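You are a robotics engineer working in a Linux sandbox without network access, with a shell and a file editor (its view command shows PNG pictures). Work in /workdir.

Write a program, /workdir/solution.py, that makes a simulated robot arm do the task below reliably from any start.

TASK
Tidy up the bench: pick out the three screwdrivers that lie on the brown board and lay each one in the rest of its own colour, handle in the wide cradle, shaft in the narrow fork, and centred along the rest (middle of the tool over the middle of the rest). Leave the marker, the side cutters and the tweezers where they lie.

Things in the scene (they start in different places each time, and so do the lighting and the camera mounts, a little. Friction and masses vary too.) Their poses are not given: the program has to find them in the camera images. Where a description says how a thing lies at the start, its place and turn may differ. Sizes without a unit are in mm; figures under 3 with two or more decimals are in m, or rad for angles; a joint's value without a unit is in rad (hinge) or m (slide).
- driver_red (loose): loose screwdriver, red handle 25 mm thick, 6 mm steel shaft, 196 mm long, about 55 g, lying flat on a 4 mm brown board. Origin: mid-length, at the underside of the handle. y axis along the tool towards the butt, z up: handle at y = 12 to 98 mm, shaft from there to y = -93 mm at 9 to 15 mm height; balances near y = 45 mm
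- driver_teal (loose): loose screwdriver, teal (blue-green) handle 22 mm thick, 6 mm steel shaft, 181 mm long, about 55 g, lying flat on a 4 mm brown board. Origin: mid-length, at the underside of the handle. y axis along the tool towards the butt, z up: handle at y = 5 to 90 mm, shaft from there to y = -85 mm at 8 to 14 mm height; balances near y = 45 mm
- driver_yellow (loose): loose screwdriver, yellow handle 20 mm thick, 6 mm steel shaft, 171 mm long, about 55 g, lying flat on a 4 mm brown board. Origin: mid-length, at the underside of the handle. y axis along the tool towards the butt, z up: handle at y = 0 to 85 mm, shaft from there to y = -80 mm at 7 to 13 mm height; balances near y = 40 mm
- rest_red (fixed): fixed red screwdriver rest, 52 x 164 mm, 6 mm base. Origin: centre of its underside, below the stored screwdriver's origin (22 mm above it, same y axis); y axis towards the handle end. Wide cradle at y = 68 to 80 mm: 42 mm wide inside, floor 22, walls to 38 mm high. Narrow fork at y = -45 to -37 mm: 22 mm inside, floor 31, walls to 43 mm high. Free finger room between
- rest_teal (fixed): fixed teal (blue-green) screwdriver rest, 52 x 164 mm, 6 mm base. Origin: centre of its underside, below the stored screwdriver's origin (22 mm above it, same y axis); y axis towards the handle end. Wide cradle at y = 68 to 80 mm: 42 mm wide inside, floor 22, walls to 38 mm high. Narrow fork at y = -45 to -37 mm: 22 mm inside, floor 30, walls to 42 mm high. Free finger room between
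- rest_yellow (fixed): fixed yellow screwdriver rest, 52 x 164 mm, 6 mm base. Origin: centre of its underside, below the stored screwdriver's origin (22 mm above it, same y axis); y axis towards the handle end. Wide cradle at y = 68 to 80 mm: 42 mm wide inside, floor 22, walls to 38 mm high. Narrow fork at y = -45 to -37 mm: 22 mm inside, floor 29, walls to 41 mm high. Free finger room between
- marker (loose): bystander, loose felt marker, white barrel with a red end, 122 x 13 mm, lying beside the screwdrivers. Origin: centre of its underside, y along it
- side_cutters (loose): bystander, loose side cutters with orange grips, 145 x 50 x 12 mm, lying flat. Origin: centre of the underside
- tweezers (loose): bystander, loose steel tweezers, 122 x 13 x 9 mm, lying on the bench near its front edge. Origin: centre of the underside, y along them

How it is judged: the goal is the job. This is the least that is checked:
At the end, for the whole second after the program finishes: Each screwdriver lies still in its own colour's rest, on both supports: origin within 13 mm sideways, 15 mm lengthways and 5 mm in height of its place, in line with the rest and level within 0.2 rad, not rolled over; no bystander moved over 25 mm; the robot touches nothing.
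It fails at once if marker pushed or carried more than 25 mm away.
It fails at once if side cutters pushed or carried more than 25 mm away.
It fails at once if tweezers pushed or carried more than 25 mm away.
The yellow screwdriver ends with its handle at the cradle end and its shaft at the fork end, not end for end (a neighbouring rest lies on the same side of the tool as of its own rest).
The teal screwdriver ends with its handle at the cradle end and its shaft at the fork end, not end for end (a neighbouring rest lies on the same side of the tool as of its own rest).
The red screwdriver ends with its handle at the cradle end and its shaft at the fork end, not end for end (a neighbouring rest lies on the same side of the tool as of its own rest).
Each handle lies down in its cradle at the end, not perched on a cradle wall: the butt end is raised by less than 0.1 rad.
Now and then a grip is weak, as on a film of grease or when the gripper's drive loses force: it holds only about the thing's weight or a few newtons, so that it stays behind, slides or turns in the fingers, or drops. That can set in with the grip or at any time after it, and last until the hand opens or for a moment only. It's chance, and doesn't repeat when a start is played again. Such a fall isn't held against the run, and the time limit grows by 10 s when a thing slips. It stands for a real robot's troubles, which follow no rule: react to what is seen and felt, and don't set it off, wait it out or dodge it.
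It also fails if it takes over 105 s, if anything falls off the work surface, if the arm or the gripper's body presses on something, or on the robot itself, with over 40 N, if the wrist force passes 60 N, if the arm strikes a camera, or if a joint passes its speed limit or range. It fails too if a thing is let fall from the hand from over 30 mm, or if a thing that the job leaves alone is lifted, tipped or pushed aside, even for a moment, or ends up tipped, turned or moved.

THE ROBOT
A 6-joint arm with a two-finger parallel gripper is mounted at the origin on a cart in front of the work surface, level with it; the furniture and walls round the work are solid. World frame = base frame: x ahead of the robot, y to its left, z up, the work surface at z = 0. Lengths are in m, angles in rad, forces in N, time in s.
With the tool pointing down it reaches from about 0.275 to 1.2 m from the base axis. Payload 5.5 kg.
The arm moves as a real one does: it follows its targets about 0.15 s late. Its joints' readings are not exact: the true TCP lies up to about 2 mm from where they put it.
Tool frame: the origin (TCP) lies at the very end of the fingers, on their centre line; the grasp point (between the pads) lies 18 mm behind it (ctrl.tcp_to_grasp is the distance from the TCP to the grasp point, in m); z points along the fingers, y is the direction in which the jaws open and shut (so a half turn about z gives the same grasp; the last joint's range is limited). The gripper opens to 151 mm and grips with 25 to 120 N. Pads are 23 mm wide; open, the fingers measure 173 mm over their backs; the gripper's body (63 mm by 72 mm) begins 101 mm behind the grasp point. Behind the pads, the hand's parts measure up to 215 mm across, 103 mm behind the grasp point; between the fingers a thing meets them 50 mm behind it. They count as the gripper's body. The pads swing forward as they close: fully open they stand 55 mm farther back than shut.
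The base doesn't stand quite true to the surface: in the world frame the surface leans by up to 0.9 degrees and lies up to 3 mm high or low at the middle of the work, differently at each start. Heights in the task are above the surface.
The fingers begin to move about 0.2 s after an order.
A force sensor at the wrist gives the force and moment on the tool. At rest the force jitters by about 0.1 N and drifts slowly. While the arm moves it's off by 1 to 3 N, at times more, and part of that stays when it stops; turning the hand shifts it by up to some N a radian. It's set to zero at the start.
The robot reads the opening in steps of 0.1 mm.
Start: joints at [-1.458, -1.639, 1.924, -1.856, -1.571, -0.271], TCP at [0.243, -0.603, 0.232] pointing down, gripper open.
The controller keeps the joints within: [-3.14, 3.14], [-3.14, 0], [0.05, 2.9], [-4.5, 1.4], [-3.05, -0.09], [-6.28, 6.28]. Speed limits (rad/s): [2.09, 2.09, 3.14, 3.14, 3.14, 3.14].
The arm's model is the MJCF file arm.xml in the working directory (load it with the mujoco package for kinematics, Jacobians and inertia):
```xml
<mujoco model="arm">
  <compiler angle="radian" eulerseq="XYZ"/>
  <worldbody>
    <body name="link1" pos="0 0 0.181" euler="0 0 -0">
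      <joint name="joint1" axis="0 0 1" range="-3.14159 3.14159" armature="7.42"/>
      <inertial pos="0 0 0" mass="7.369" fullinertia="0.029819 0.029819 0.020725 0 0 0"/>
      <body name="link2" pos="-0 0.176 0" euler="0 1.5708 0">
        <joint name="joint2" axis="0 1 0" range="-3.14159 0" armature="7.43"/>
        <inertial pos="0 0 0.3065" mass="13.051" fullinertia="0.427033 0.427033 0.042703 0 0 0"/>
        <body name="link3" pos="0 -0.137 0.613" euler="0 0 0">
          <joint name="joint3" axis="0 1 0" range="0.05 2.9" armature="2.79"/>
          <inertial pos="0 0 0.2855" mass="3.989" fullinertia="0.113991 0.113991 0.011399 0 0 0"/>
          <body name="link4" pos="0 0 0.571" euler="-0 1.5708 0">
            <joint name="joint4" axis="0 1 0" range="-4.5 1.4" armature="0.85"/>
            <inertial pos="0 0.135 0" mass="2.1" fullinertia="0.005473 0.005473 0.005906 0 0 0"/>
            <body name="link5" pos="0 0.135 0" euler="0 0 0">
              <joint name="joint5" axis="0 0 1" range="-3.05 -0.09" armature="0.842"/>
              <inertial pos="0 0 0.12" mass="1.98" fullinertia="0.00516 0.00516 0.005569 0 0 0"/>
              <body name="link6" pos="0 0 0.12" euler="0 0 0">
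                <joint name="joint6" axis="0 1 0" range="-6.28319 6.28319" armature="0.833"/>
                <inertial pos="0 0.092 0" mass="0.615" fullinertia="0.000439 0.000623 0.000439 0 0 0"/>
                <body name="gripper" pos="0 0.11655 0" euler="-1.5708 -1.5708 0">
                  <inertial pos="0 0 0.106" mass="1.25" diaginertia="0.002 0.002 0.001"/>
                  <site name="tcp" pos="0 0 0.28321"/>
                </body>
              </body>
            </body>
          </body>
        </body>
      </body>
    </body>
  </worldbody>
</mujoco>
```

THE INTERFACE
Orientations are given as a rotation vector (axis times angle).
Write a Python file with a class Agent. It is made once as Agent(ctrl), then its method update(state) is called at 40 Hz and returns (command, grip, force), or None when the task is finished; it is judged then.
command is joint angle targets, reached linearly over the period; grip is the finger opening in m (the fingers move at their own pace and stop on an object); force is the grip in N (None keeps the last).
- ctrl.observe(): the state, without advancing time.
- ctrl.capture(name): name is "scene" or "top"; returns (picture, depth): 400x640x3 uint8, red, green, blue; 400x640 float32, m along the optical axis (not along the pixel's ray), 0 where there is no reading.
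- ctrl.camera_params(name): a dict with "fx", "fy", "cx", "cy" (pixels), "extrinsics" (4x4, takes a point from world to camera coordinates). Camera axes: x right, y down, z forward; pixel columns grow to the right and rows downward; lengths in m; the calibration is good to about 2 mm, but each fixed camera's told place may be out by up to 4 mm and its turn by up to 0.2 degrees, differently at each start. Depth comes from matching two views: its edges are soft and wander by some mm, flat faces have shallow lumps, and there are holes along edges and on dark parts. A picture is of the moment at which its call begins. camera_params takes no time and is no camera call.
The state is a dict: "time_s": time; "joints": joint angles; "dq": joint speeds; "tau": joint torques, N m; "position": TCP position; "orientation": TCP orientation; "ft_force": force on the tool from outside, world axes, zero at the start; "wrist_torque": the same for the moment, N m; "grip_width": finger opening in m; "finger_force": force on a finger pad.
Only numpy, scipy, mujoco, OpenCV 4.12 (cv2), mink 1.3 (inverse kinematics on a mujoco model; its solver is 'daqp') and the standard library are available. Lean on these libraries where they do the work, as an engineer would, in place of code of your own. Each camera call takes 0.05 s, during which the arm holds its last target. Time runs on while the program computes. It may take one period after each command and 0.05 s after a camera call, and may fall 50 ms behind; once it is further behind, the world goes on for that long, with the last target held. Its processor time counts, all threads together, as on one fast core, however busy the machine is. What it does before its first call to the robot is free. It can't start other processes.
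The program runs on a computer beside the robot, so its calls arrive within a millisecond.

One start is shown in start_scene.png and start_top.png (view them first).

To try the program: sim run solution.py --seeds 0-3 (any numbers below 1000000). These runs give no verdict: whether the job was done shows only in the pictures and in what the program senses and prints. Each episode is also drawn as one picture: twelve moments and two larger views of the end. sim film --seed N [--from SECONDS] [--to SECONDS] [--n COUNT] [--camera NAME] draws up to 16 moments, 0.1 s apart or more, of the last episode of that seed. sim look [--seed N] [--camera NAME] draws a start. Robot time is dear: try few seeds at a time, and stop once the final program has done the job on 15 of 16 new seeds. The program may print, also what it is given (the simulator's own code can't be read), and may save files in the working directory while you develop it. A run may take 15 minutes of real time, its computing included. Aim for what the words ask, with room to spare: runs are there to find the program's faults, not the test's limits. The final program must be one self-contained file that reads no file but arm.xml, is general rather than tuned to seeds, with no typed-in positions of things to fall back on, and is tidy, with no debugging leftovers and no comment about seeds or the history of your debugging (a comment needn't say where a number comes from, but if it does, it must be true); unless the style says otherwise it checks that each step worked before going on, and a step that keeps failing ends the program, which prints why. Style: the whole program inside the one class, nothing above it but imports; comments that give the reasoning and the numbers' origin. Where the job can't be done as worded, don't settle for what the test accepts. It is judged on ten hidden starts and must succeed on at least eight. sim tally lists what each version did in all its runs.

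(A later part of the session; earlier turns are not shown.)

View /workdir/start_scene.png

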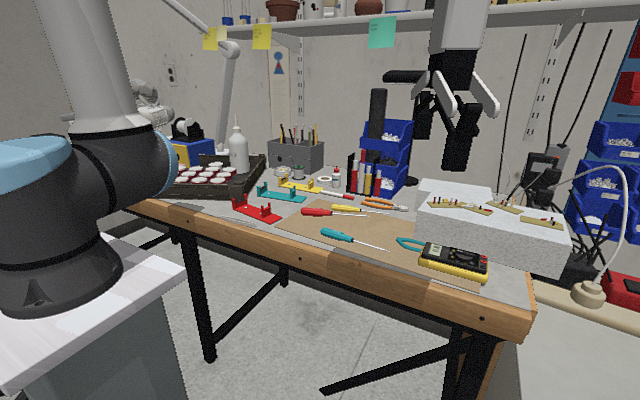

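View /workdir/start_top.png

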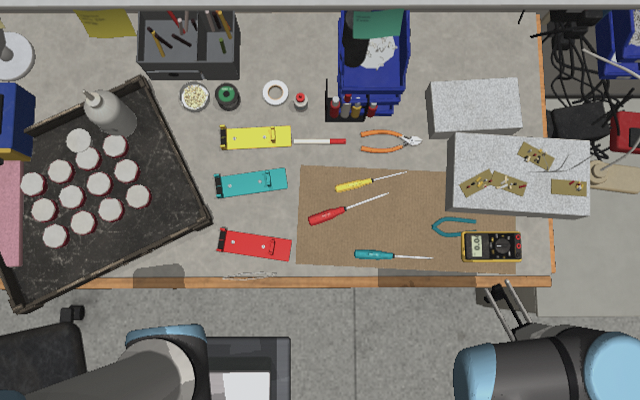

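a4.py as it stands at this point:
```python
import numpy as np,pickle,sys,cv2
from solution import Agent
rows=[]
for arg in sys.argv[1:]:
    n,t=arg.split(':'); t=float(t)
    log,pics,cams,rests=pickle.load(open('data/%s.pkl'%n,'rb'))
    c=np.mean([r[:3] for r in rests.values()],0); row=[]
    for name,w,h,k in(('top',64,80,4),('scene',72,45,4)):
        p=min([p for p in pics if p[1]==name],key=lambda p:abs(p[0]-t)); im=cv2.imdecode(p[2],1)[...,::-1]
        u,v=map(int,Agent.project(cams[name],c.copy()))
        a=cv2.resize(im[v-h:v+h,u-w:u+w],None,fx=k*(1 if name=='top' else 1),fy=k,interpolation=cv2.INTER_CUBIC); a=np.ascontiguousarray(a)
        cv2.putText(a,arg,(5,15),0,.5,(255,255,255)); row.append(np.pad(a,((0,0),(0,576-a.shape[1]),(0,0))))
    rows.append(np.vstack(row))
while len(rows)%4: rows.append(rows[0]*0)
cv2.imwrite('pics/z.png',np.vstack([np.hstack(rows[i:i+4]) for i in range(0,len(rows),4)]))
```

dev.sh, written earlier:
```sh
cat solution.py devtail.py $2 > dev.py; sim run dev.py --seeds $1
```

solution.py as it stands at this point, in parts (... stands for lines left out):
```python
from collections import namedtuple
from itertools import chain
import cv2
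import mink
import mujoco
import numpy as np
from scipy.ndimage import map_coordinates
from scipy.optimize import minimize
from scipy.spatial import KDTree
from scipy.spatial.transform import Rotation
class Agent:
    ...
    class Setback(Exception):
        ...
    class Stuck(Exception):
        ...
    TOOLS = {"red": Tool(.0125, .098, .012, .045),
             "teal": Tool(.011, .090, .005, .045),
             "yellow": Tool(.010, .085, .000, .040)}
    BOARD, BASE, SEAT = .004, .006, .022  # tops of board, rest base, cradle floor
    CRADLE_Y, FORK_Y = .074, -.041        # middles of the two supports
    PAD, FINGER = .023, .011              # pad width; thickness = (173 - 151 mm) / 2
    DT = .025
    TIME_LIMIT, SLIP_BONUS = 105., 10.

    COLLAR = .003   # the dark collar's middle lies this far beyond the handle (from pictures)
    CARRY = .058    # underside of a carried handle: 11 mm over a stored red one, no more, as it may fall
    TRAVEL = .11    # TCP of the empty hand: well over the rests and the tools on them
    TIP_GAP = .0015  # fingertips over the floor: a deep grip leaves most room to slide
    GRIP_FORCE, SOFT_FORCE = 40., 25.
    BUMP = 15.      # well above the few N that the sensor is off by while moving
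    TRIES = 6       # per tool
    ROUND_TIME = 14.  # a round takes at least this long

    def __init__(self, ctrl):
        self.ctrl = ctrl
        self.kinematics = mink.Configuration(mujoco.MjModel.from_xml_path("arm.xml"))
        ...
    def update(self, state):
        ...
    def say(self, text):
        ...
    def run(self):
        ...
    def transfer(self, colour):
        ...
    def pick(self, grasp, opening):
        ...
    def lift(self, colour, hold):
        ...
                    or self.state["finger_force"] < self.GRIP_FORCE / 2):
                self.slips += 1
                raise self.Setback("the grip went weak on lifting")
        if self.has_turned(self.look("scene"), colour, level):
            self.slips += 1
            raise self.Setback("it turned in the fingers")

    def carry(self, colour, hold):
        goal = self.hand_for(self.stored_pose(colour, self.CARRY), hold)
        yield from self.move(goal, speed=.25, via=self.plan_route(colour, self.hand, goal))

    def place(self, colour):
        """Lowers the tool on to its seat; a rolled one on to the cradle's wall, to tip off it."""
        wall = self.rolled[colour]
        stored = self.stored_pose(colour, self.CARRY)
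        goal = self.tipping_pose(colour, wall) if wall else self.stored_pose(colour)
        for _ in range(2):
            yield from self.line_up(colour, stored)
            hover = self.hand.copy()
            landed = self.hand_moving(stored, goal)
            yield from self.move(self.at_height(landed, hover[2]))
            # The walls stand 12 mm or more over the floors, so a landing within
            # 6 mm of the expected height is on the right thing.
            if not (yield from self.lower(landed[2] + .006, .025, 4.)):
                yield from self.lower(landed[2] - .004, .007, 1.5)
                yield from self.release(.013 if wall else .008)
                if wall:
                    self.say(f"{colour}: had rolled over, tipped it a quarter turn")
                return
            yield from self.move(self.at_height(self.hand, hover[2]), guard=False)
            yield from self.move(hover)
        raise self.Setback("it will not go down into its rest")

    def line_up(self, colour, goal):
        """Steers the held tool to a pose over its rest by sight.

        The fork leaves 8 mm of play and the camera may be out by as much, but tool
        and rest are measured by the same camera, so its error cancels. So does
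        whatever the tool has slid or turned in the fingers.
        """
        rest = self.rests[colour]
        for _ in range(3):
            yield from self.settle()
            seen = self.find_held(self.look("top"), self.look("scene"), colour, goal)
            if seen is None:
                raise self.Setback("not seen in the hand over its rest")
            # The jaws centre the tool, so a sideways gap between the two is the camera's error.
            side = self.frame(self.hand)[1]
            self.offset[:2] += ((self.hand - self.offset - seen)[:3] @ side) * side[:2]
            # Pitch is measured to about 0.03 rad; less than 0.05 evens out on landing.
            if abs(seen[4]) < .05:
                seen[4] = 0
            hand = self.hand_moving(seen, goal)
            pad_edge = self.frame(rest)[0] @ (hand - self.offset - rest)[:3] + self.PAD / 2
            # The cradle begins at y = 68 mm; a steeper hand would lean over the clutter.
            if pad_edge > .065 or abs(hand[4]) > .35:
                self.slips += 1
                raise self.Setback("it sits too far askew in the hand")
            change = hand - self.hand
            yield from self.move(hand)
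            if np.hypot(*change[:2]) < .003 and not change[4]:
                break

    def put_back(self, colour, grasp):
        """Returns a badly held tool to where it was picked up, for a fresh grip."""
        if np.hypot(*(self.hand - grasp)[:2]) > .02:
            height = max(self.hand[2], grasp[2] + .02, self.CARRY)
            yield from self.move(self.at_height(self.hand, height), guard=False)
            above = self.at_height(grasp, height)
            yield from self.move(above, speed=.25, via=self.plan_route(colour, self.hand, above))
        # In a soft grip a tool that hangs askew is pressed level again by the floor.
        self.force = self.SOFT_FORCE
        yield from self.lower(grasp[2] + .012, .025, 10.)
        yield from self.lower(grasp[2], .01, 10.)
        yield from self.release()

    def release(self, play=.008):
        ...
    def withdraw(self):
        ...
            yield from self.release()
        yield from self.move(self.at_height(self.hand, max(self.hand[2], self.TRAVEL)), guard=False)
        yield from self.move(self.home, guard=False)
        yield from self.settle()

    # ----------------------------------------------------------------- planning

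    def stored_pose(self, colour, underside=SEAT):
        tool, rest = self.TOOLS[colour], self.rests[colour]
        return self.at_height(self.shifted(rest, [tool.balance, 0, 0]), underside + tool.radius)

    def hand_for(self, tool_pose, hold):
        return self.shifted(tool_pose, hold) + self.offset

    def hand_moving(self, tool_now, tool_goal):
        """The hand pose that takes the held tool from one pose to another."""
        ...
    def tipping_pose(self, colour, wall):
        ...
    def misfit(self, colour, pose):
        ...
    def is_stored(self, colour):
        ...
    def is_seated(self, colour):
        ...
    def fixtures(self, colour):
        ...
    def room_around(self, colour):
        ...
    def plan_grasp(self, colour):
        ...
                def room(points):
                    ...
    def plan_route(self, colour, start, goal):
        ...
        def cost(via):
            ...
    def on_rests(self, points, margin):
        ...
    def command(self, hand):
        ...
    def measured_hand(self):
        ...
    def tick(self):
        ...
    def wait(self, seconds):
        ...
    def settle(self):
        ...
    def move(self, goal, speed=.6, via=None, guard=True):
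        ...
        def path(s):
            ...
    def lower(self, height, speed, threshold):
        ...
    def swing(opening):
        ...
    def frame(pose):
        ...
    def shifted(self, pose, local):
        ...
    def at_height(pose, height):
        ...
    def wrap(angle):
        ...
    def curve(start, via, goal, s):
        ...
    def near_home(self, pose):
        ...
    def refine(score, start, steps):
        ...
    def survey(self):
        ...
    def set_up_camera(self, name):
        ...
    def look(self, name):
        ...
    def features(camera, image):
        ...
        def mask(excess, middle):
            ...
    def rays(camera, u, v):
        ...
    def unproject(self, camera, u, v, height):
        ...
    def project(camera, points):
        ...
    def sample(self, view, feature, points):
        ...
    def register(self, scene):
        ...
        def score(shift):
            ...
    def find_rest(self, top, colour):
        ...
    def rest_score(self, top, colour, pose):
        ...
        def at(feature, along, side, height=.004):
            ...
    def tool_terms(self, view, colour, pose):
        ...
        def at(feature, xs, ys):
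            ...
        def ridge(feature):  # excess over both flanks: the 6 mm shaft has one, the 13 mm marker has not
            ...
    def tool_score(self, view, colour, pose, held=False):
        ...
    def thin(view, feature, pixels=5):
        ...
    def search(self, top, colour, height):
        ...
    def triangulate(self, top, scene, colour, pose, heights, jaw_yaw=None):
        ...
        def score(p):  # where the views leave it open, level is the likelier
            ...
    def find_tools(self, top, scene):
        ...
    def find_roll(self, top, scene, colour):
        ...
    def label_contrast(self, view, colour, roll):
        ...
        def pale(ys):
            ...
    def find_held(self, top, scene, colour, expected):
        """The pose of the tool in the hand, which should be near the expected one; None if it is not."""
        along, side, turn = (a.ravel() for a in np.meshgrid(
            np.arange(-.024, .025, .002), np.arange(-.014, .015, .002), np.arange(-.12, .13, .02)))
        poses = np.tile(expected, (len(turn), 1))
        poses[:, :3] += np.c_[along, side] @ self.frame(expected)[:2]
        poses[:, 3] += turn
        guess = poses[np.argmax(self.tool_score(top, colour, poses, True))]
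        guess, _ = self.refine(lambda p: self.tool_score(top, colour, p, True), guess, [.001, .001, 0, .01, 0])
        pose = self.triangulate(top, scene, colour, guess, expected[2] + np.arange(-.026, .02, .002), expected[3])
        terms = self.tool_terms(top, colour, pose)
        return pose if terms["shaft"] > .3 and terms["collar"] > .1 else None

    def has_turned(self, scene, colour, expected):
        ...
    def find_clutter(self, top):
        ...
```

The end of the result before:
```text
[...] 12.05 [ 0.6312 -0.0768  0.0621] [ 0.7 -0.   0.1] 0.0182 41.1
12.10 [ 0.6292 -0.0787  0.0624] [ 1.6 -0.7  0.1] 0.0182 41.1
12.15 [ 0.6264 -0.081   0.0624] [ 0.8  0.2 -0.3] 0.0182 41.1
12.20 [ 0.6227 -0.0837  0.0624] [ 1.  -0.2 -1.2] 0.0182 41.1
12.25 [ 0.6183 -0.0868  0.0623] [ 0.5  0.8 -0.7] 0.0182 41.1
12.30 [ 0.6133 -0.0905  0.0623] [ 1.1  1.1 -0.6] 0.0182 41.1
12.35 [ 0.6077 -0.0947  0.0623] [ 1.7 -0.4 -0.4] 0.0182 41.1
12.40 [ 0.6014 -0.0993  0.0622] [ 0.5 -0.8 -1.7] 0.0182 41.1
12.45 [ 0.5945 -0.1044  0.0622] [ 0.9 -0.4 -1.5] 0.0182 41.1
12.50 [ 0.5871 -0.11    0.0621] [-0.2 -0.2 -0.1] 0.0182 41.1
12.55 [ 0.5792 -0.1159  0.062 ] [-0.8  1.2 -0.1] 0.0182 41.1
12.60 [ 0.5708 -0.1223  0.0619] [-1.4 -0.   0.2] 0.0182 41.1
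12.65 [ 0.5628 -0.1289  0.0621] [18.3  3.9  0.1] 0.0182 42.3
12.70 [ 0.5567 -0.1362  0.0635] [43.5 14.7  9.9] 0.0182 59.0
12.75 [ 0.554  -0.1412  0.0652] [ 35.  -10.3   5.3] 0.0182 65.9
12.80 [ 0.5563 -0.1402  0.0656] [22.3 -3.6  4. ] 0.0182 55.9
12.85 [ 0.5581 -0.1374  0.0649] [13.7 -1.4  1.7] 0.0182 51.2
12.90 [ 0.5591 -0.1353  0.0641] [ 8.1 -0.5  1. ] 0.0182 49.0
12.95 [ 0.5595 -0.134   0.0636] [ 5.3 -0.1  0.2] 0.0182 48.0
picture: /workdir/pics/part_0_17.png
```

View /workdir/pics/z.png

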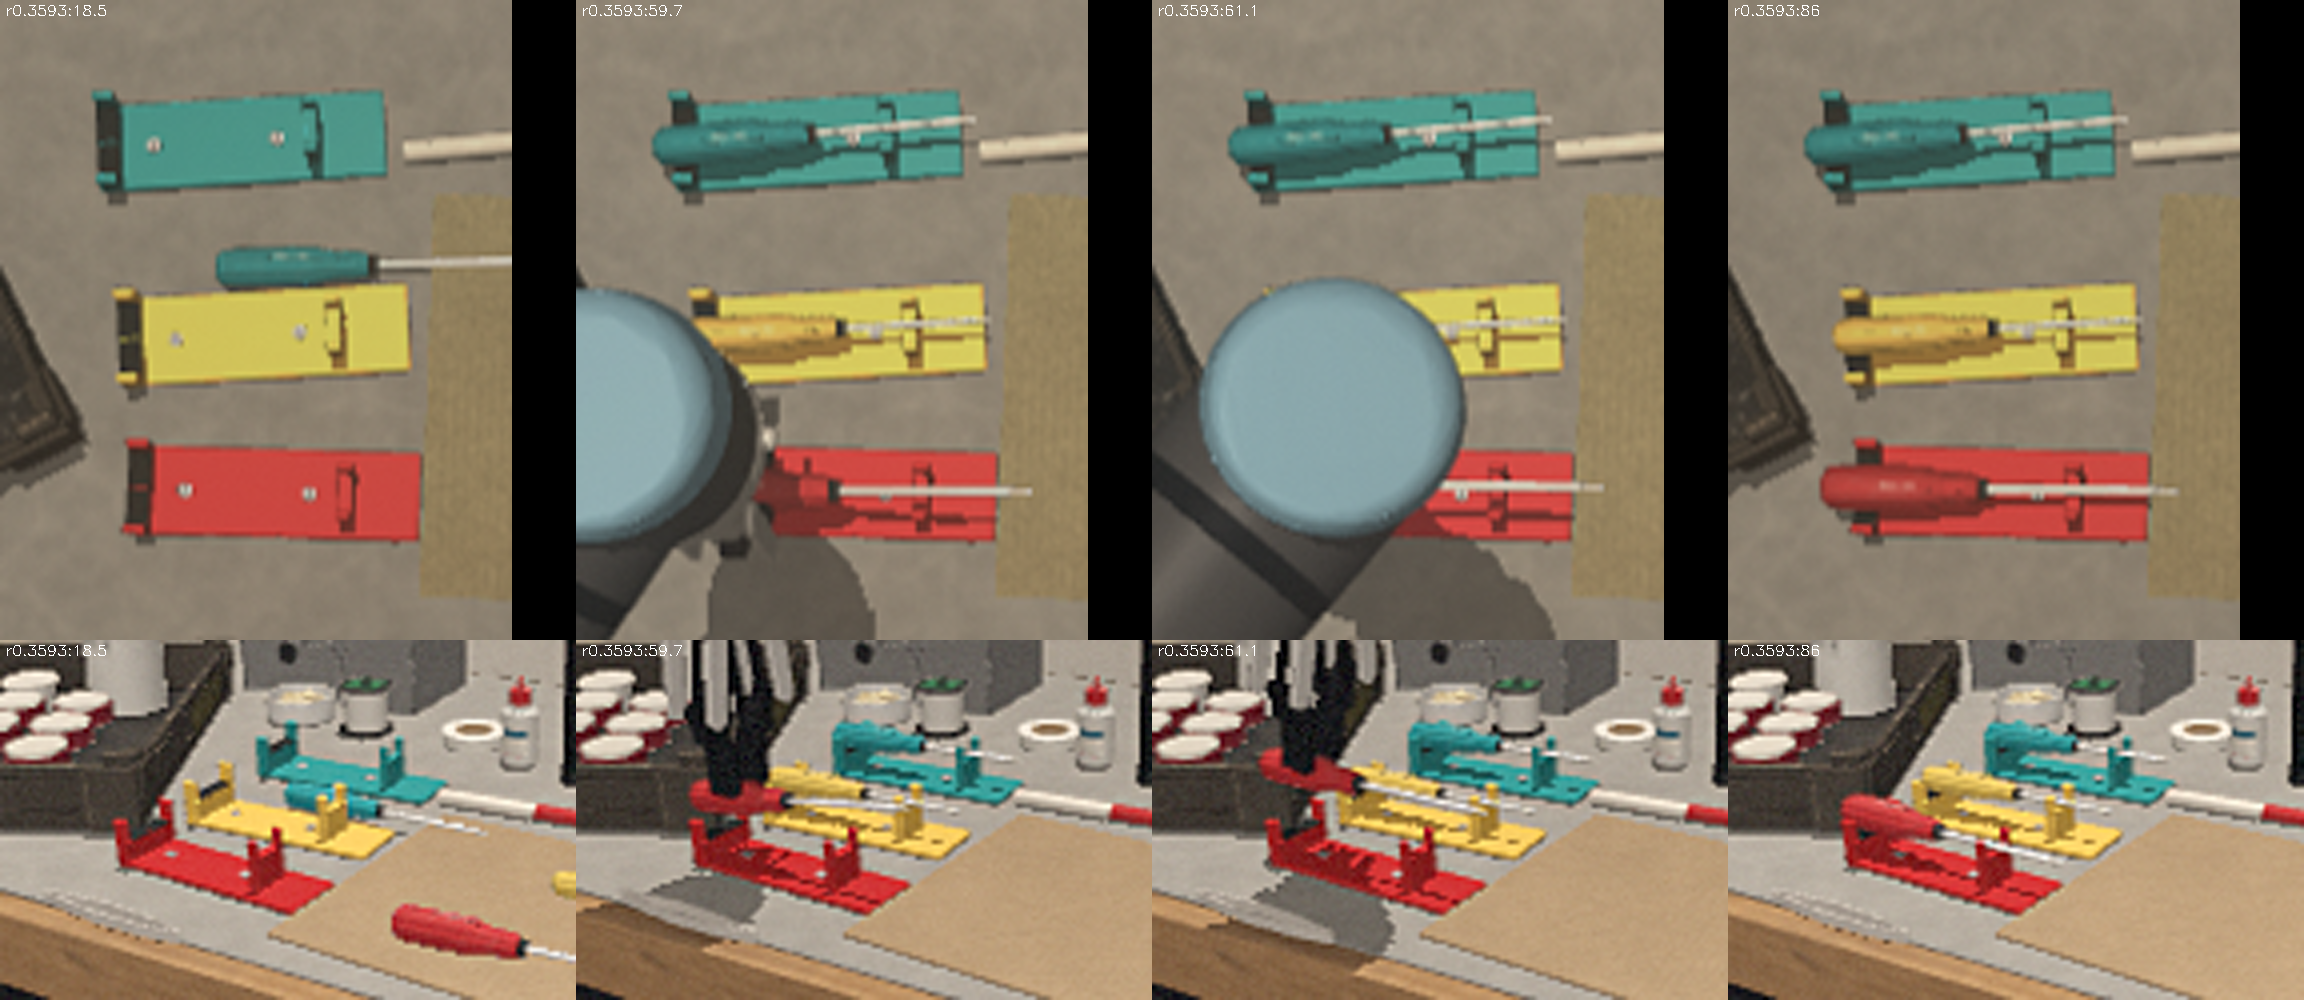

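```bash
cd /workdir; python - <<'E'
s=open('solution.py').read()
def rep(a,b):
    global s
    assert s.count(a)==1,a
    s=s.replace(a,b)
a=s.index("    def carry(self"); b=s.index("    def put_back")
s=s[:a]+'''    def carry(self, colour, hold):
        goal = self.hand_for(self.stored_pose(colour, self.CARRY), hold)
        went_weak = False
        for _ in self.move(goal, speed=.25, via=self.plan_route(colour, self.hand, goal)):
            yield
            went_weak |= self.state["finger_force"] < self.GRIP_FORCE / 2
            if went_weak and self.state["finger_force"] > .8 * self.GRIP_FORCE:
                break
        else:
            return
        # Caught again after a slip, the tool may hang low enough to snag on the rests.
        self.slips += 1
        self.say(f"{colour}: slipped in the fingers, carrying it higher")
        yield from self.move(self.at_height(self.hand, self.hand[2] + self.SAG), guard=False)
        goal = self.at_height(goal, self.hand[2])
        yield from self.move(goal, speed=.15, via=self.plan_route(colour, self.hand, goal))

    def place(self, colour):
        """Lowers the tool on to its seat; a rolled one on to the cradle's wall, to tip off it.

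        The fork leaves 8 mm of play and the camera may be out by as much, but tool
        and rest are measured by the same camera, so its error cancels. So does
        whatever the tool has slid or turned in the fingers.
        """
        wall, rest, hover = self.rolled[colour], self.rests[colour], self.hand.copy()
        goal = self.tipping_pose(colour, wall) if wall else self.stored_pose(colour)
        for _ in range(2):
            landed = self.hand_moving((yield from self.inspect(colour)), goal)
            pad_edge = self.frame(rest)[0] @ (landed - self.offset - rest)[:3] + self.PAD / 2
            # The cradle begins at y = 68 mm; a steeper hand would lean over the clutter.
            if pad_edge > .065 or abs(landed[4]) > .35:
                raise self.Setback("it sits too far askew in the hand")
            above = self.at_height(landed, landed[2] + .03)
            yield from self.move(above)
            # The walls stand 12 mm or more over the floors, so a landing within
            # 6 mm of the expected height is on the right thing.
            if not (yield from self.lower(landed[2] + .006, .02, 4.)):
                yield from self.lower(landed[2] - .004, .007, 1.5)
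                yield from self.release(.013 if wall else .008)
                if wall:
                    self.say(f"{colour}: had rolled over, tipped it a quarter turn")
                return
            yield from self.move(above, guard=False)
            yield from self.move(hover)
        raise self.Setback("it will not go down into its rest")

    def inspect(self, colour):
        """The pose of the tool held over its rest. The hand must be upright, or the wrist hides the collar."""
        yield from self.settle()
        seen = self.find_held(self.look("top"), self.look("scene"), colour, self.stored_pose(colour, self.CARRY))
        if seen is None:
            raise self.Setback("not seen in the hand over its rest")
        # The jaws centre the tool, so a sideways gap between the two is the camera's error.
        side = self.frame(self.hand)[1]
        self.offset[:2] += ((self.hand - self.offset - seen)[:3] @ side) * side[:2]
        # Pitch is measured to about 0.03 rad; less than 0.05 evens out on landing.
        if abs(seen[4]) < .05:
            seen[4] = 0
        return seen

'''+s[b:]
rep('''            height = max(self.hand[2], grasp[2] + .02, self.CARRY)
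''','''            height = max(self.hand[2], self.CARRY) + self.SAG
''')
rep("above, speed=.25, via","above, speed=.15, via")
rep('''    BUMP = 15.      # well above the few N''','''    BUMP = 10.      # well above the few N''')
rep('''    TRAVEL = .11 ''','''    SAG = .025      # how much lower a slipped tool may hang: a handle's thickness
    TRAVEL = .11 ''')
rep("np.arange(-.026, .02, .002)","np.arange(-.03, .04, .002)")
open('solution.py','w').write(s)
E
sh dev.sh 17 droptail.py| grep -v "lower v=0.007"; sh dev.sh 14,105,117,118 | grep -v "lower v=0.005"
```

```text
seed 17: ran (86.78 s, 2.46 s of it while the program computed)
  peaks (forces smoothed over 0.04 s; joint_speed as a share of its limit): {'wrist_N': 16.84, 'joint_speed': 0.49}
  printed:
      6.5 s    peak 17 N
      6.6 s    lower v=0.005 contact=True above limit 19.7
     10.4 s    DROP 0.29
     10.6 s    grip 0.0217 0 at h 0.063
     10.8 s    grip 0.0207 13 at h 0.063
     10.9 s  teal: slipped in the fingers, carrying it higher
     10.9 s    grip 0.0184 41 at h 0.063
     13.0 s    held teal [-0.002  -0.0176  0.0066  0.      0.2769] off [0.     0.     0.0031] w 0.0182 sh 0.81 co 0.69
     21.4 s    grip 0.0189 29 at h 0.021
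     22.8 s    peak 20 N
     23.0 s    lower v=0.01 contact=True above limit 5.5
     23.6 s  teal: it sits too far askew in the hand
     25.9 s    red:[ 0.421 -0.347  0.016  1.626  0.   ] r0/1.0 teal:[ 0.482 -0.313  0.015  1.43   0.   ] r0/1.1 yellow:[ 0.526 -0.408  0.014  1.694  0.   ] r0/1.0
     35.3 s    held teal [ 0.0015  0.003  -0.0028  0.     -0.0096] off [0.0027 0.0001 0.0031] w 0.0190 sh 0.90 co 0.68
     43.0 s    red:[ 0.421 -0.347  0.016  1.626  0.   ] r0/1.0 teal:[-1.4  0.8  0.3] r0/1.1 yellow:[ 0.526 -0.408  0.014  1.694  0.   ] r0/1.0
     48.4 s    grip 0.0172 26 at h 0.009
     49.9 s  yellow: the grip went weak on lifting
     52.0 s    red:[ 0.421 -0.347  0.016  1.626  0.   ] r0/1.0 teal:[-1.4  0.8  0.3] r0/1.1 yellow:[ 0.526 -0.408  0.014  1.696  0.   ] r0/1.0
     61.2 s    held yellow [-0.0005  0.0023 -0.0006  0.     -0.0027] off [0.0011 0.     0.0031] w 0.0164 sh 0.71 co 0.75
     68.5 s    red:[ 0.421 -0.347  0.016  1.626  0.   ] r0/1.0 teal:[-1.4  0.8  0.3] r0/1.1 yellow:[-1.3  0.6  0.4] r0/1.0
     75.8 s    DROP 0.43
     76.0 s    grip 0.0243 0 at h 0.063
     76.3 s  red: slipped in the fingers, carrying it higher
     76.3 s    grip 0.0203 41 at h 0.063
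     77.8 s    held red [-0.0035 -0.0067  0.0081  0.     -0.1061] off [0.0015 0.0001 0.0031] w 0.0203 sh 0.90 co 0.75
     85.2 s    red:[-1.4 -0.3  0.8] r0/1.1 teal:[-1.4  0.8  0.3] r0/1.1 yellow:[-1.2  0.6  0.4] r0/1.0
     85.2 s  all three screwdrivers are seen in their rests
    r0.3593
seed 17 drawn, picture: /workdir/pics/film_50_17.png
1 run
seed 14: ran (56.4 s, 2.0 s of it while the program computed)
  peaks (forces smoothed over 0.04 s; joint_speed as a share of its limit): {'wrist_N': 14.54, 'joint_speed': 0.5}
  printed:
      8.0 s    peak 19 N
     13.9 s    held teal [-0.0015  0.0016 -0.0028  0.     -0.0104] off [ 0.      0.     -0.0046] w 0.0190 sh 0.96 co 0.77
     17.9 s    lower v=0.007 contact=True above limit 1.5
     21.6 s    red:[ 0.574 -0.36   0.016  1.334  0.   ] r0/1.0 teal:[ 0.5  0.7 -0.1] r0/0.9 yellow:[ 0.416 -0.322  0.014  1.464  0.   ] r0/1.0
     31.4 s    held red [ 0.0003  0.002  -0.0021  0.      0.003 ] off [ 0.0014  0.0001 -0.0046] w 0.0217 sh 0.93 co 0.78
     35.5 s    lower v=0.007 contact=True above limit 1.3
     38.9 s    red:[-1.5  1.   0.3] r0/1.1 teal:[ 0.5  0.8 -0.2] r0/0.9 yellow:[ 0.416 -0.322  0.014  1.464  0.   ] r0/1.0
     47.6 s    held yellow [-0.0016  0.0014 -0.0005  0.      0.0042] off [ 0.0008  0.     -0.0046] w 0.0164 sh 0.81 co 0.77
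     51.4 s    lower v=0.007 contact=True above limit 3.3
     54.8 s    red:[-1.5  1.   0.3] r0/1.1 teal:[ 0.5  0.8 -0.1] r0/0.9 yellow:[-1.2  0.1 -0.3] r0/1.4
     54.8 s  all three screwdrivers are seen in their rests
    r0.3327
seed 105: ran (55.93 s, 1.83 s of it while the program computed)
  peaks (forces smoothed over 0.04 s; joint_speed as a share of its limit): {'wrist_N': 8.65, 'joint_speed': 0.5}
  printed:
     14.0 s    held yellow [ 0.0023 -0.0006 -0.0001  0.     -0.0206] off [ 0.      0.     -0.0036] w 0.0164 sh 0.31 co 0.64
     17.9 s    lower v=0.007 contact=True above limit 2.6
     21.6 s    red:[ 0.487 -0.282  0.016  1.814  0.   ] r0/1.0 teal:[ 0.413 -0.358  0.015  1.43   0.   ] r0/1.0 yellow:[ 0.1 -1.1 -1.5] r0/1.1
     30.6 s    held red [0.0012 0.0015 0.0007 0.     0.0002] off [-0.0023 -0.0002 -0.0036] w 0.0217 sh 0.90 co 0.56
     34.4 s    lower v=0.007 contact=True above limit 3.6
     37.9 s    red:[-1.  -0.  -0.7] r0/1.0 teal:[ 0.413 -0.358  0.015  1.43   0.   ] r0/1.0 yellow:[ 0.1 -1.  -1.5] r0/1.1
     47.1 s    held teal [ 0.0007  0.0007  0.0003  0.     -0.    ] off [-0.0034 -0.0002 -0.0036] w 0.0190 sh 0.85 co 0.56
     50.9 s    lower v=0.007 contact=True above limit 3.1
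     54.3 s    red:[-1.   0.  -0.7] r0/1.0 teal:[-0.5  0.3 -0.4] r0/1.1 yellow:[ 0.1 -1.  -1.5] r0/1.1
     54.3 s  all three screwdrivers are seen in their rests
    r0.3609
seed 117: ran (56.86 s, 2.08 s of it while the program computed)
  peaks (forces smoothed over 0.04 s; joint_speed as a share of its limit): {'wrist_N': 12.3, 'joint_speed': 0.49}
  printed:
      8.1 s    peak 16 N
     14.3 s    held yellow [-0.0031  0.0009 -0.0002  0.     -0.0005] off [ 0.      0.     -0.0057] w 0.0164 sh 0.88 co 0.78
     18.0 s    lower v=0.007 contact=True above limit 3.8
     21.9 s    red:[ 0.559 -0.313  0.016  1.607  0.   ] r0/1.0 teal:[ 0.414 -0.356  0.015  1.593  0.   ] r0/1.0 yellow:[-0.6 -0.3  0. ] r0/1.1
     31.4 s    held teal [0.0002 0.0012 0.0002 0.     0.0066] off [ 0.0032 -0.0002 -0.0057] w 0.0190 sh 0.94 co 0.70
     35.1 s    lower v=0.007 contact=True above limit 4.1
     38.7 s    red:[ 0.559 -0.313  0.016  1.606  0.   ] r0/0.9 teal:[-0.6 -0.2 -0.4] r0/1.0 yellow:[-0.6 -0.3 -0. ] r0/1.1
     48.0 s    held red [ 0.0003  0.0013 -0.0002  0.     -0.0083] off [ 0.003  -0.0002 -0.0057] w 0.0217 sh 0.93 co 0.79
     51.9 s    lower v=0.007 contact=True above limit 2.9
     55.2 s    red:[-1.7 -0.8 -0.4] r0/1.0 teal:[-0.7 -0.1 -0.3] r0/1.0 yellow:[-0.6 -0.3 -0. ] r0/1.1
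     55.2 s  all three screwdrivers are seen in their rests
    r0.3735
seed 118: ran (53.97 s, 1.92 s of it while the program computed)
  peaks (forces smoothed over 0.04 s; joint_speed as a share of its limit): {'wrist_N': 12.96, 'joint_speed': 0.49}
  printed:
      5.5 s    peak 18 N
     12.2 s    held yellow [-0.0009  0.0045 -0.0014  0.      0.0029] off [0.     0.     0.0068] w 0.0164 sh 0.89 co 0.45
     16.0 s    lower v=0.007 contact=True above limit 3.2
     19.7 s    red:[ 0.517 -0.361  0.016  1.904  0.   ] r0/1.0 teal:[ 0.572 -0.298  0.015  2.028  0.   ] r0/1.0 yellow:[-1.5 -0.  -0.6] r0/1.0
     28.8 s    held teal [-0.0008  0.0028  0.0017  0.      0.002 ] off [0.0004 0.     0.0068] w 0.0190 sh 0.92 co 0.54
     32.3 s    lower v=0.007 contact=True above limit 5.5
     35.7 s    red:[ 0.517 -0.361  0.016  1.904  0.   ] r0/1.0 teal:[-0.2 -0.3 -0.2] r0/1.0 yellow:[-1.6 -0.  -0.6] r0/1.0
     45.3 s    held red [-0.0008  0.004   0.0002  0.     -0.0066] off [0.0007 0.0001 0.0068] w 0.0217 sh 0.95 co 0.59
     49.0 s    lower v=0.007 contact=True above limit 3.9
     52.4 s    red:[-1.1 -0.5 -0.2] r0/1.1 teal:[-0.6 -0.2 -0.2] r0/1.0 yellow:[-1.4 -0.1 -0.6] r0/1.0
     52.4 s  all three screwdrivers are seen in their rests
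    r0.3563
seed 14 drawn, picture: /workdir/pics/film_54_14.png
seed 105 drawn, picture: /workdir/pics/film_54_105.png
seed 117 drawn, picture: /workdir/pics/film_54_117.png
seed 118 drawn, picture: /workdir/pics/film_54_118.png
4 run
```

```bash
cd /workdir; python a4.py r0.3609:14 r0.3563:12.2 r0.3609:54 r0.3735:55; python -c "
import pickle;print(pickle.load(open('data/r0.3609.pkl','rb'))[3])"
```

View /workdir/pics/z.png

```text
{'red': array([ 0.56532287, -0.11150317,  0.        ,  1.56808614,  0.        ]), 'teal': array([ 0.43508314, -0.09889989,  0.        ,  1.57894131,  0.        ]), 'yellow': array([ 0.68960129, -0.12622328,  0.        ,  1.64490517,  0.        ])}
```

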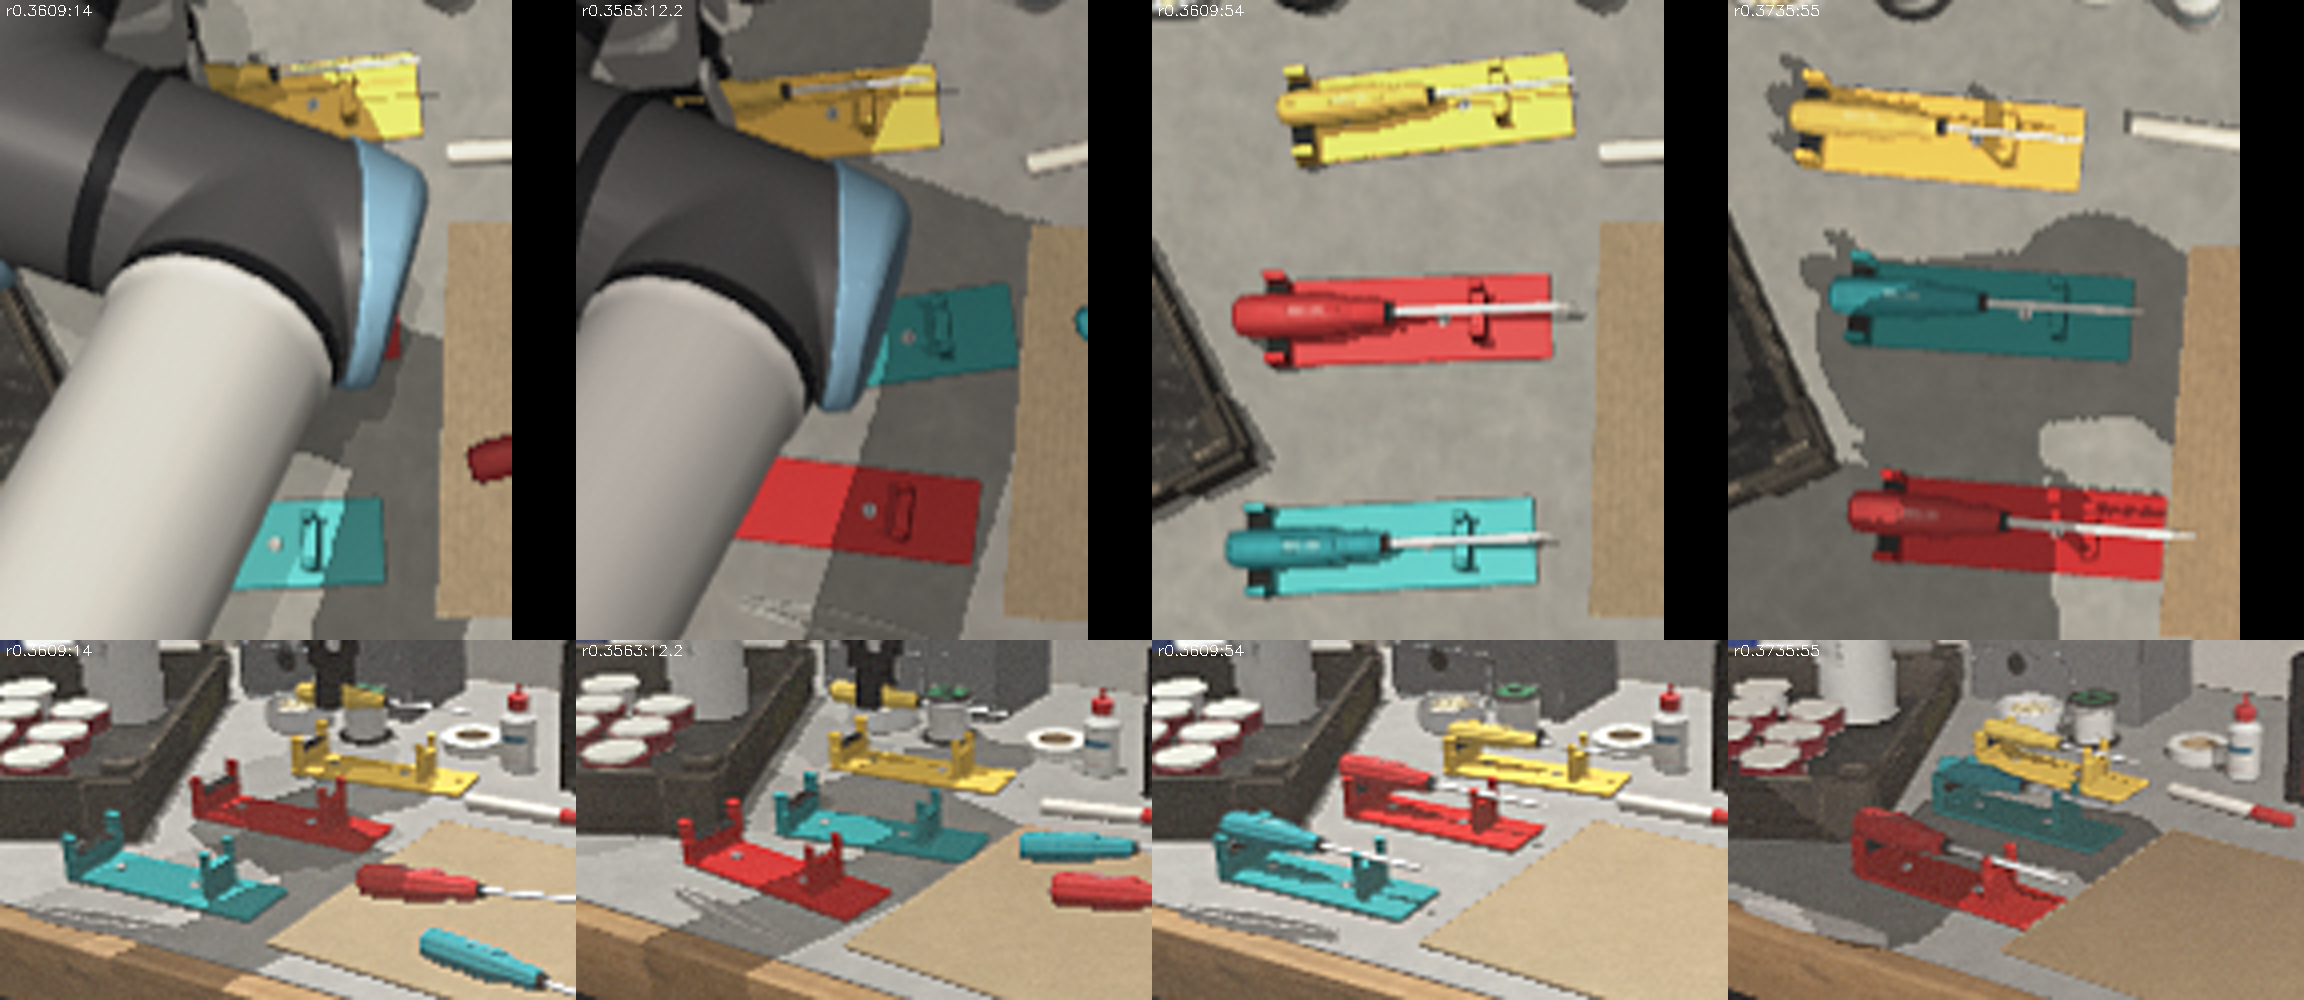

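```bash
cd /workdir; python - <<'E'
s=open('solution.py').read()
def rep(a,b):
    global s
    assert s.count(a)==1,a
    s=s.replace(a,b)
rep('''    def stored_pose(self, colour, underside=SEAT):
        tool, rest = self.TOOLS[colour], self.rests[colour]
        return self.at_height(self.shifted(rest, [tool.balance, 0, 0]), underside + tool.radius)
''','''    def stored_pose(self, colour):
        tool = self.TOOLS[colour]
        return self.shifted(self.rests[colour], [tool.balance, 0, self.SEAT + tool.radius])

    def hover_pose(self, colour):
        """Over the seat, leaning towards the top camera so that the shaft shows against the rest's colour."""
        pose, rise = self.stored_pose(colour), self.CARRY - self.SEAT
        _, side, up = self.frame(pose) @ (self.cameras["top"]["eye"] - pose[:3])
        return self.shifted(pose, [0, rise * side / up, rise])
''')
s=s.replace("self.stored_pose(colour, self.CARRY)","self.hover_pose(colour)")
rep("landed[2] - .004","landed[2] - .006")
open('solution.py','w').write(s)
E
sed -n 1,330p solution.py; awk 'length>120' solution.py
```

```text
from collections import namedtuple
from itertools import chain

import cv2
import mink
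import mujoco
import numpy as np
from scipy.ndimage import map_coordinates
from scipy.optimize import minimize
from scipy.spatial import KDTree
from scipy.spatial.transform import Rotation


class Agent:
    """Lays three screwdrivers in the rests of their own colours.

    Each round: look from the start pose (the arm hides nothing there), grip one
    handle at its balance point, carry it low to its rest, line it up under the
    top camera, lower it until it is felt to land, let go, and look again. A tool
    counts as done only when it is seen in place, so one that slipped, fell or
    was knocked is simply picked up again from wherever it lies.

    A pose is (x, y, height above the bench, yaw, pitch). A tool's pose is that
    of the balance point on its axis, heading for the butt; a rest's is that of
    its origin, heading for the cradle; the hand's is that of the TCP, heading
    the same way as the tool it holds. Units: m, rad, N, s.
    """

    class Setback(Exception):
        """A step went wrong; another try may mend it."""

    class Stuck(Exception):
        """The job cannot go on."""

    # Sizes from the task: handle radius, then places along the tool's y axis.
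    Tool = namedtuple("Tool", "radius butt neck balance")
    TOOLS = {"red": Tool(.0125, .098, .012, .045),
             "teal": Tool(.011, .090, .005, .045),
             "yellow": Tool(.010, .085, .000, .040)}
    BOARD, BASE, SEAT = .004, .006, .022  # tops of board, rest base, cradle floor
    CRADLE_Y, FORK_Y = .074, -.041        # middles of the two supports
    PAD, FINGER = .023, .011              # pad width; thickness = (173 - 151 mm) / 2
    DT = .025
    TIME_LIMIT, SLIP_BONUS = 105., 10.

    COLLAR = .003   # the dark collar's middle lies this far beyond the handle (from pictures)
    CARRY = .058    # underside of a carried handle: 11 mm over a stored red one, no more, as it may fall
    SAG = .025      # how much lower a slipped tool may hang: a handle's thickness
    TRAVEL = .11    # TCP of the empty hand: well over the rests and the tools on them
    TIP_GAP = .0015  # fingertips over the floor: a deep grip leaves most room to slide
    GRIP_FORCE, SOFT_FORCE = 40., 25.
    BUMP = 10.      # well above the few N that the sensor is off by while moving
    TRIES = 6       # per tool
    ROUND_TIME = 14.  # a round takes at least this long

    def __init__(self, ctrl):
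        self.ctrl = ctrl
        self.kinematics = mink.Configuration(mujoco.MjModel.from_xml_path("arm.xml"))
        self.tcp_task = mink.FrameTask("tcp", "site", position_cost=1., orientation_cost=1.)
        self.limits = [mink.ConfigurationLimit(self.kinematics.model)]
        self.state = ctrl.observe()
        self.joints = np.array(self.state["joints"])
        self.grip, self.force = self.state["grip_width"], self.GRIP_FORCE
        self.cameras, self.rests, self.tools = {}, {}, {}
        self.labels = {}           # contrast of each handle's label at the start, when it is on top
        self.rolled = dict.fromkeys(self.TOOLS, 0)  # 0, or the side (+1, -1) that the label has rolled to
        self.offset = np.zeros(5)  # a pose as the top camera sees it + offset = the same for the arm
        self.touched = False       # whether the offset's height has been found by touch
        self.held_width = None     # opening on the tool in hand, None while there is none
        self.slips = 0
        self.job = self.run()

    def update(self, state):
        """The job is a generator that yields once per control period."""
        self.state = state
        try:
            next(self.job)
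        except StopIteration:
            return None
        except self.Stuck as reason:
            self.say(f"giving up: {reason}")
            return None
        return self.joints.copy(), self.grip, self.force

    def say(self, text):
        print(f"{self.state['time_s']:5.1f} s  {text}")

    # ------------------------------------------------------------------ the job

    def run(self):
        self.survey()
        # Farthest rest first, so that no tool is carried over one already stored.
        order = sorted(self.TOOLS, key=lambda colour: -self.rests[colour][0])
        tries = dict.fromkeys(order, 0)
        # Until the camera's error is known, a grip may push its tool up to 1 cm sideways,
        # so the first is one with room around it.
        colour = max(order, key=lambda c: min(self.room_around(c), .015))
        while todo := [c for c in order if not self.is_stored(c)]:
            # Stay with a tool until it is stored: if it fell, it may lie on top of another.
            if colour not in todo:
                colour = todo[0]
            tries[colour] += 1
            if tries[colour] > self.TRIES:
                raise self.Stuck(f"{colour} is not in its rest after {self.TRIES} tries")
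            if self.state["time_s"] + self.ROUND_TIME > self.TIME_LIMIT + self.SLIP_BONUS * self.slips:
                raise self.Stuck(f"no time left for {', '.join(todo)}")
            try:
                yield from self.transfer(colour)
            except self.Setback as reason:
                self.say(f"{colour}: {reason}")
            yield from self.withdraw()
            self.find_tools(self.look("top"), self.look("scene"))
        self.say("all three screwdrivers are seen in their rests")

    def transfer(self, colour):
        if self.tools[colour] is None:
            raise self.Setback("not to be seen")
        grasp, opening = self.plan_grasp(colour)
        grasp = yield from self.pick(grasp, opening)
        # Where the TCP sits on the tool: along it from the balance point, and below its axis.
        along, _, above = self.frame(grasp) @ (grasp - self.offset - self.tools[colour])[:3]
        hold = np.array([along, 0., above])
        try:
            yield from self.lift(colour, hold)
            yield from self.carry(colour, hold)
            yield from self.place(colour)
        except self.Setback:
            if self.held_width is not None:
                yield from self.put_back(colour, grasp)
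            raise

    def pick(self, grasp, opening):
        """Grips the handle; returns the hand's pose."""
        self.grip, self.force = opening, self.GRIP_FORCE
        yield from self.move(self.at_height(grasp + self.offset, self.TRAVEL))
        # Before the first touch the cameras give the height only to some 8 mm.
        margin = .002 if self.touched else .009
        clear = grasp[2] + self.offset[2] + .025
        yield from self.move(self.at_height(self.hand, clear), speed=.25)
        if (yield from self.lower(grasp[2] + self.offset[2] + margin, .02, 4.)):
            raise self.Setback("a finger met something beside the handle")
        if not self.touched:
            if not (yield from self.lower(self.BOARD - .02, .005, 2.)):
                raise self.Stuck("the board is not where the cameras put it")
            self.offset[2] = self.hand[2] + self.swing(opening) - self.BOARD
            self.touched = True
        yield from self.move(self.at_height(self.hand, grasp[2] + self.offset[2]), speed=.02, guard=False)
        yield from self.settle()
        # Closing by steps (60 mm/s) lets the first pad nudge the tool instead of striking it.
        while self.grip > 0:
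            self.grip = max(0., self.grip - .06 * self.DT)
            yield
        yield from self.wait(.25)
        width = self.state["grip_width"]
        if not .013 < width < .029:  # the handles are 20 to 25 mm and the pads give a little
            raise self.Setback(f"closed to {width * 1e3:.0f} mm, which is no handle")
        self.held_width = width
        return self.hand.copy()

    def lift(self, colour, hold):
        """Lifts the tool, and checks the grip while the tool can still go straight back."""
        pose = self.tools[colour].copy()
        # The lower end of a sloping tool must come clear before the tool is levelled.
        pose[2] = max(self.CARRY + self.TOOLS[colour].radius, pose[2] + .02 + .1 * abs(pose[4]))
        level = np.r_[pose[:4], 0]
        for _ in chain(self.move(self.hand_for(pose, hold)), self.move(self.hand_for(level, hold)), self.settle()):
            yield
            # A sound grip keeps its width to 0.1 mm and its force to about 1 N.
            if (abs(self.state["grip_width"] - self.held_width) > .0006
                    or self.state["finger_force"] < self.GRIP_FORCE / 2):
                self.slips += 1
                raise self.Setback("the grip went weak on lifting")
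        if self.has_turned(self.look("scene"), colour, level):
            self.slips += 1
            raise self.Setback("it turned in the fingers")

    def carry(self, colour, hold):
        goal = self.hand_for(self.hover_pose(colour), hold)
        went_weak = False
        for _ in self.move(goal, speed=.25, via=self.plan_route(colour, self.hand, goal)):
            yield
            went_weak |= self.state["finger_force"] < self.GRIP_FORCE / 2
            if went_weak and self.state["finger_force"] > .8 * self.GRIP_FORCE:
                break
        else:
            return
        # Caught again after a slip, the tool may hang low enough to snag on the rests.
        self.slips += 1
        self.say(f"{colour}: slipped in the fingers, carrying it higher")
        yield from self.move(self.at_height(self.hand, self.hand[2] + self.SAG), guard=False)
        goal = self.at_height(goal, self.hand[2])
        yield from self.move(goal, speed=.15, via=self.plan_route(colour, self.hand, goal))

    def place(self, colour):
        """Lowers the tool on to its seat; a rolled one on to the cradle's wall, to tip off it.

        The fork leaves 8 mm of play and the camera may be out by as much, but tool
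        and rest are measured by the same camera, so its error cancels. So does
        whatever the tool has slid or turned in the fingers.
        """
        wall, rest, hover = self.rolled[colour], self.rests[colour], self.hand.copy()
        goal = self.tipping_pose(colour, wall) if wall else self.stored_pose(colour)
        for _ in range(2):
            landed = self.hand_moving((yield from self.inspect(colour)), goal)
            pad_edge = self.frame(rest)[0] @ (landed - self.offset - rest)[:3] + self.PAD / 2
            # The cradle begins at y = 68 mm; a steeper hand would lean over the clutter.
            if pad_edge > .065 or abs(landed[4]) > .35:
                raise self.Setback("it sits too far askew in the hand")
            above = self.at_height(landed, landed[2] + .03)
            yield from self.move(above)
            # The walls stand 12 mm or more over the floors, so a landing within
            # 6 mm of the expected height is on the right thing.
            if not (yield from self.lower(landed[2] + .006, .02, 4.)):
                yield from self.lower(landed[2] - .006, .007, 1.5)
                yield from self.release(.013 if wall else .008)
                if wall:
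                    self.say(f"{colour}: had rolled over, tipped it a quarter turn")
                return
            yield from self.move(above, guard=False)
            yield from self.move(hover)
        raise self.Setback("it will not go down into its rest")

    def inspect(self, colour):
        """The pose of the tool held over its rest. The hand must be upright, or the wrist hides the collar."""
        yield from self.settle()
        seen = self.find_held(self.look("top"), self.look("scene"), colour, self.hover_pose(colour))
        if seen is None:
            raise self.Setback("not seen in the hand over its rest")
        # The jaws centre the tool, so a sideways gap between the two is the camera's error.
        side = self.frame(self.hand)[1]
        self.offset[:2] += ((self.hand - self.offset - seen)[:3] @ side) * side[:2]
        # Pitch is measured to about 0.03 rad; less than 0.05 evens out on landing.
        if abs(seen[4]) < .05:
            seen[4] = 0
        return seen

    def put_back(self, colour, grasp):
        """Returns a badly held tool to where it was picked up, for a fresh grip."""
        if np.hypot(*(self.hand - grasp)[:2]) > .02:
            height = max(self.hand[2], self.CARRY) + self.SAG
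            yield from self.move(self.at_height(self.hand, height), guard=False)
            above = self.at_height(grasp, height)
            yield from self.move(above, speed=.15, via=self.plan_route(colour, self.hand, above))
        # In a soft grip a tool that hangs askew is pressed level again by the floor.
        self.force = self.SOFT_FORCE
        yield from self.lower(grasp[2] + .012, .025, 10.)
        yield from self.lower(grasp[2], .01, 10.)
        yield from self.release()

    def release(self, play=.008):
        """Opens only a little on each side, to keep the fingers off the neighbours."""
        self.held_width = None
        self.grip = self.state["grip_width"] + 2 * play
        yield from self.wait(.6)

    def withdraw(self):
        """Goes back to the start pose, out of both cameras' way."""
        if self.grip == 0 and self.state["grip_width"] > .002:
            # Something may still be in the fingers: it is not to be dropped from up here.
            self.held_width = None
            yield from self.lower(self.BOARD + self.TIP_GAP + self.offset[2], .015, 4.)
            yield from self.release()
        yield from self.move(self.at_height(self.hand, max(self.hand[2], self.TRAVEL)), guard=False)
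        yield from self.move(self.home, guard=False)
        yield from self.settle()

    # ----------------------------------------------------------------- planning

    def stored_pose(self, colour):
        tool = self.TOOLS[colour]
        return self.shifted(self.rests[colour], [tool.balance, 0, self.SEAT + tool.radius])

    def hover_pose(self, colour):
        """Over the seat, leaning towards the top camera so that the shaft shows against the rest's colour."""
        pose, rise = self.stored_pose(colour), self.CARRY - self.SEAT
        _, side, up = self.frame(pose) @ (self.cameras["top"]["eye"] - pose[:3])
        return self.shifted(pose, [0, rise * side / up, rise])

    def hand_for(self, tool_pose, hold):
        return self.shifted(tool_pose, hold) + self.offset

    def hand_moving(self, tool_now, tool_goal):
        """The hand pose that takes the held tool from one pose to another."""
        hold = self.frame(tool_now) @ (self.hand - self.offset - tool_now)[:3]
        return np.r_[self.hand_for(tool_goal, hold)[:3], (self.hand + tool_goal - tool_now)[3:]]

    def tipping_pose(self, colour, wall):
        """Where a rolled tool is let go so that it makes a quarter turn.

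        The handle lies on any of four sides, and upright jaws cannot turn it. Set on a
        cradle wall with its middle 6 mm inside the wall's edge (21 mm out), it topples the
        16 mm into the cradle and lands on its next side. The shaft is already in the
        fork, 2 mm above its floor and 2 mm towards the wall, as it will roll the other way.
        """
        span, tool = self.CRADLE_Y - self.FORK_Y, self.TOOLS[colour]
        pose = self.shifted(self.stored_pose(colour), [self.FORK_Y - tool.balance, wall * .002, .002])
        pose[3:] += np.arctan(np.array([wall * (.021 - .006 - .002), .016 - .001]) / span)
        return self.shifted(pose, [tool.balance - self.FORK_Y, 0, 0])

    def misfit(self, colour, pose):
        """A tool's distance from its place: lengthways, sideways at the cradle and at the fork."""
        along, side, _ = self.frame(self.rests[colour]) @ (pose - self.stored_pose(colour))[:3]
        turn = self.wrap(pose[3] - self.rests[colour][3])
        levers = np.array([self.CRADLE_Y, self.FORK_Y]) - self.TOOLS[colour].balance
        return np.r_[along, side + levers * turn]

    def is_stored(self, colour):
        return self.is_seated(colour) and not self.rolled[colour]

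    def is_seated(self, colour):
        """Lengthways: under half the 15 mm allowed. Sideways: clear of the tops of the walls,
        which the handle reaches at 8.5 mm and the shaft's middle at 11 mm."""
        pose = self.tools[colour]
        return pose is not None and all(abs(self.misfit(colour, pose)) < [.007, .007, .009])

    def fixtures(self, colour):
        """Points on top of the rests' supports and of the other tools."""
        points = []
        for rest in self.rests.values():
            for ys, inside, outside, floor, wall in (((.068, .074, .080), .021, .026, .022, .038),
                                                     ((-.045, -.037), .011, .016, .031, .043)):
                xs = np.r_[np.linspace(-inside, inside, 9), -outside, outside]
                points += [self.shifted(rest, [y, x, floor if abs(x) < inside else wall])[:3]
                           for y in ys for x in xs]
        for other, pose in self.tools.items():
            if other != colour and pose is not None:
                tool = self.TOOLS[other]
                for y in np.linspace(-tool.butt, tool.butt, 40):
                    r = tool.radius if y > tool.neck else .003
                    points += [self.shifted(pose, [y - tool.balance, x, r])[:3] for x in (-r, 0, r)]
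        bare = (depth > 0) & (abs(cloud[..., 2]) < .02) & (cloud[..., 0] > .275) & (hsv[..., 1] < 60) & (hsv[..., 2] > 70)
```

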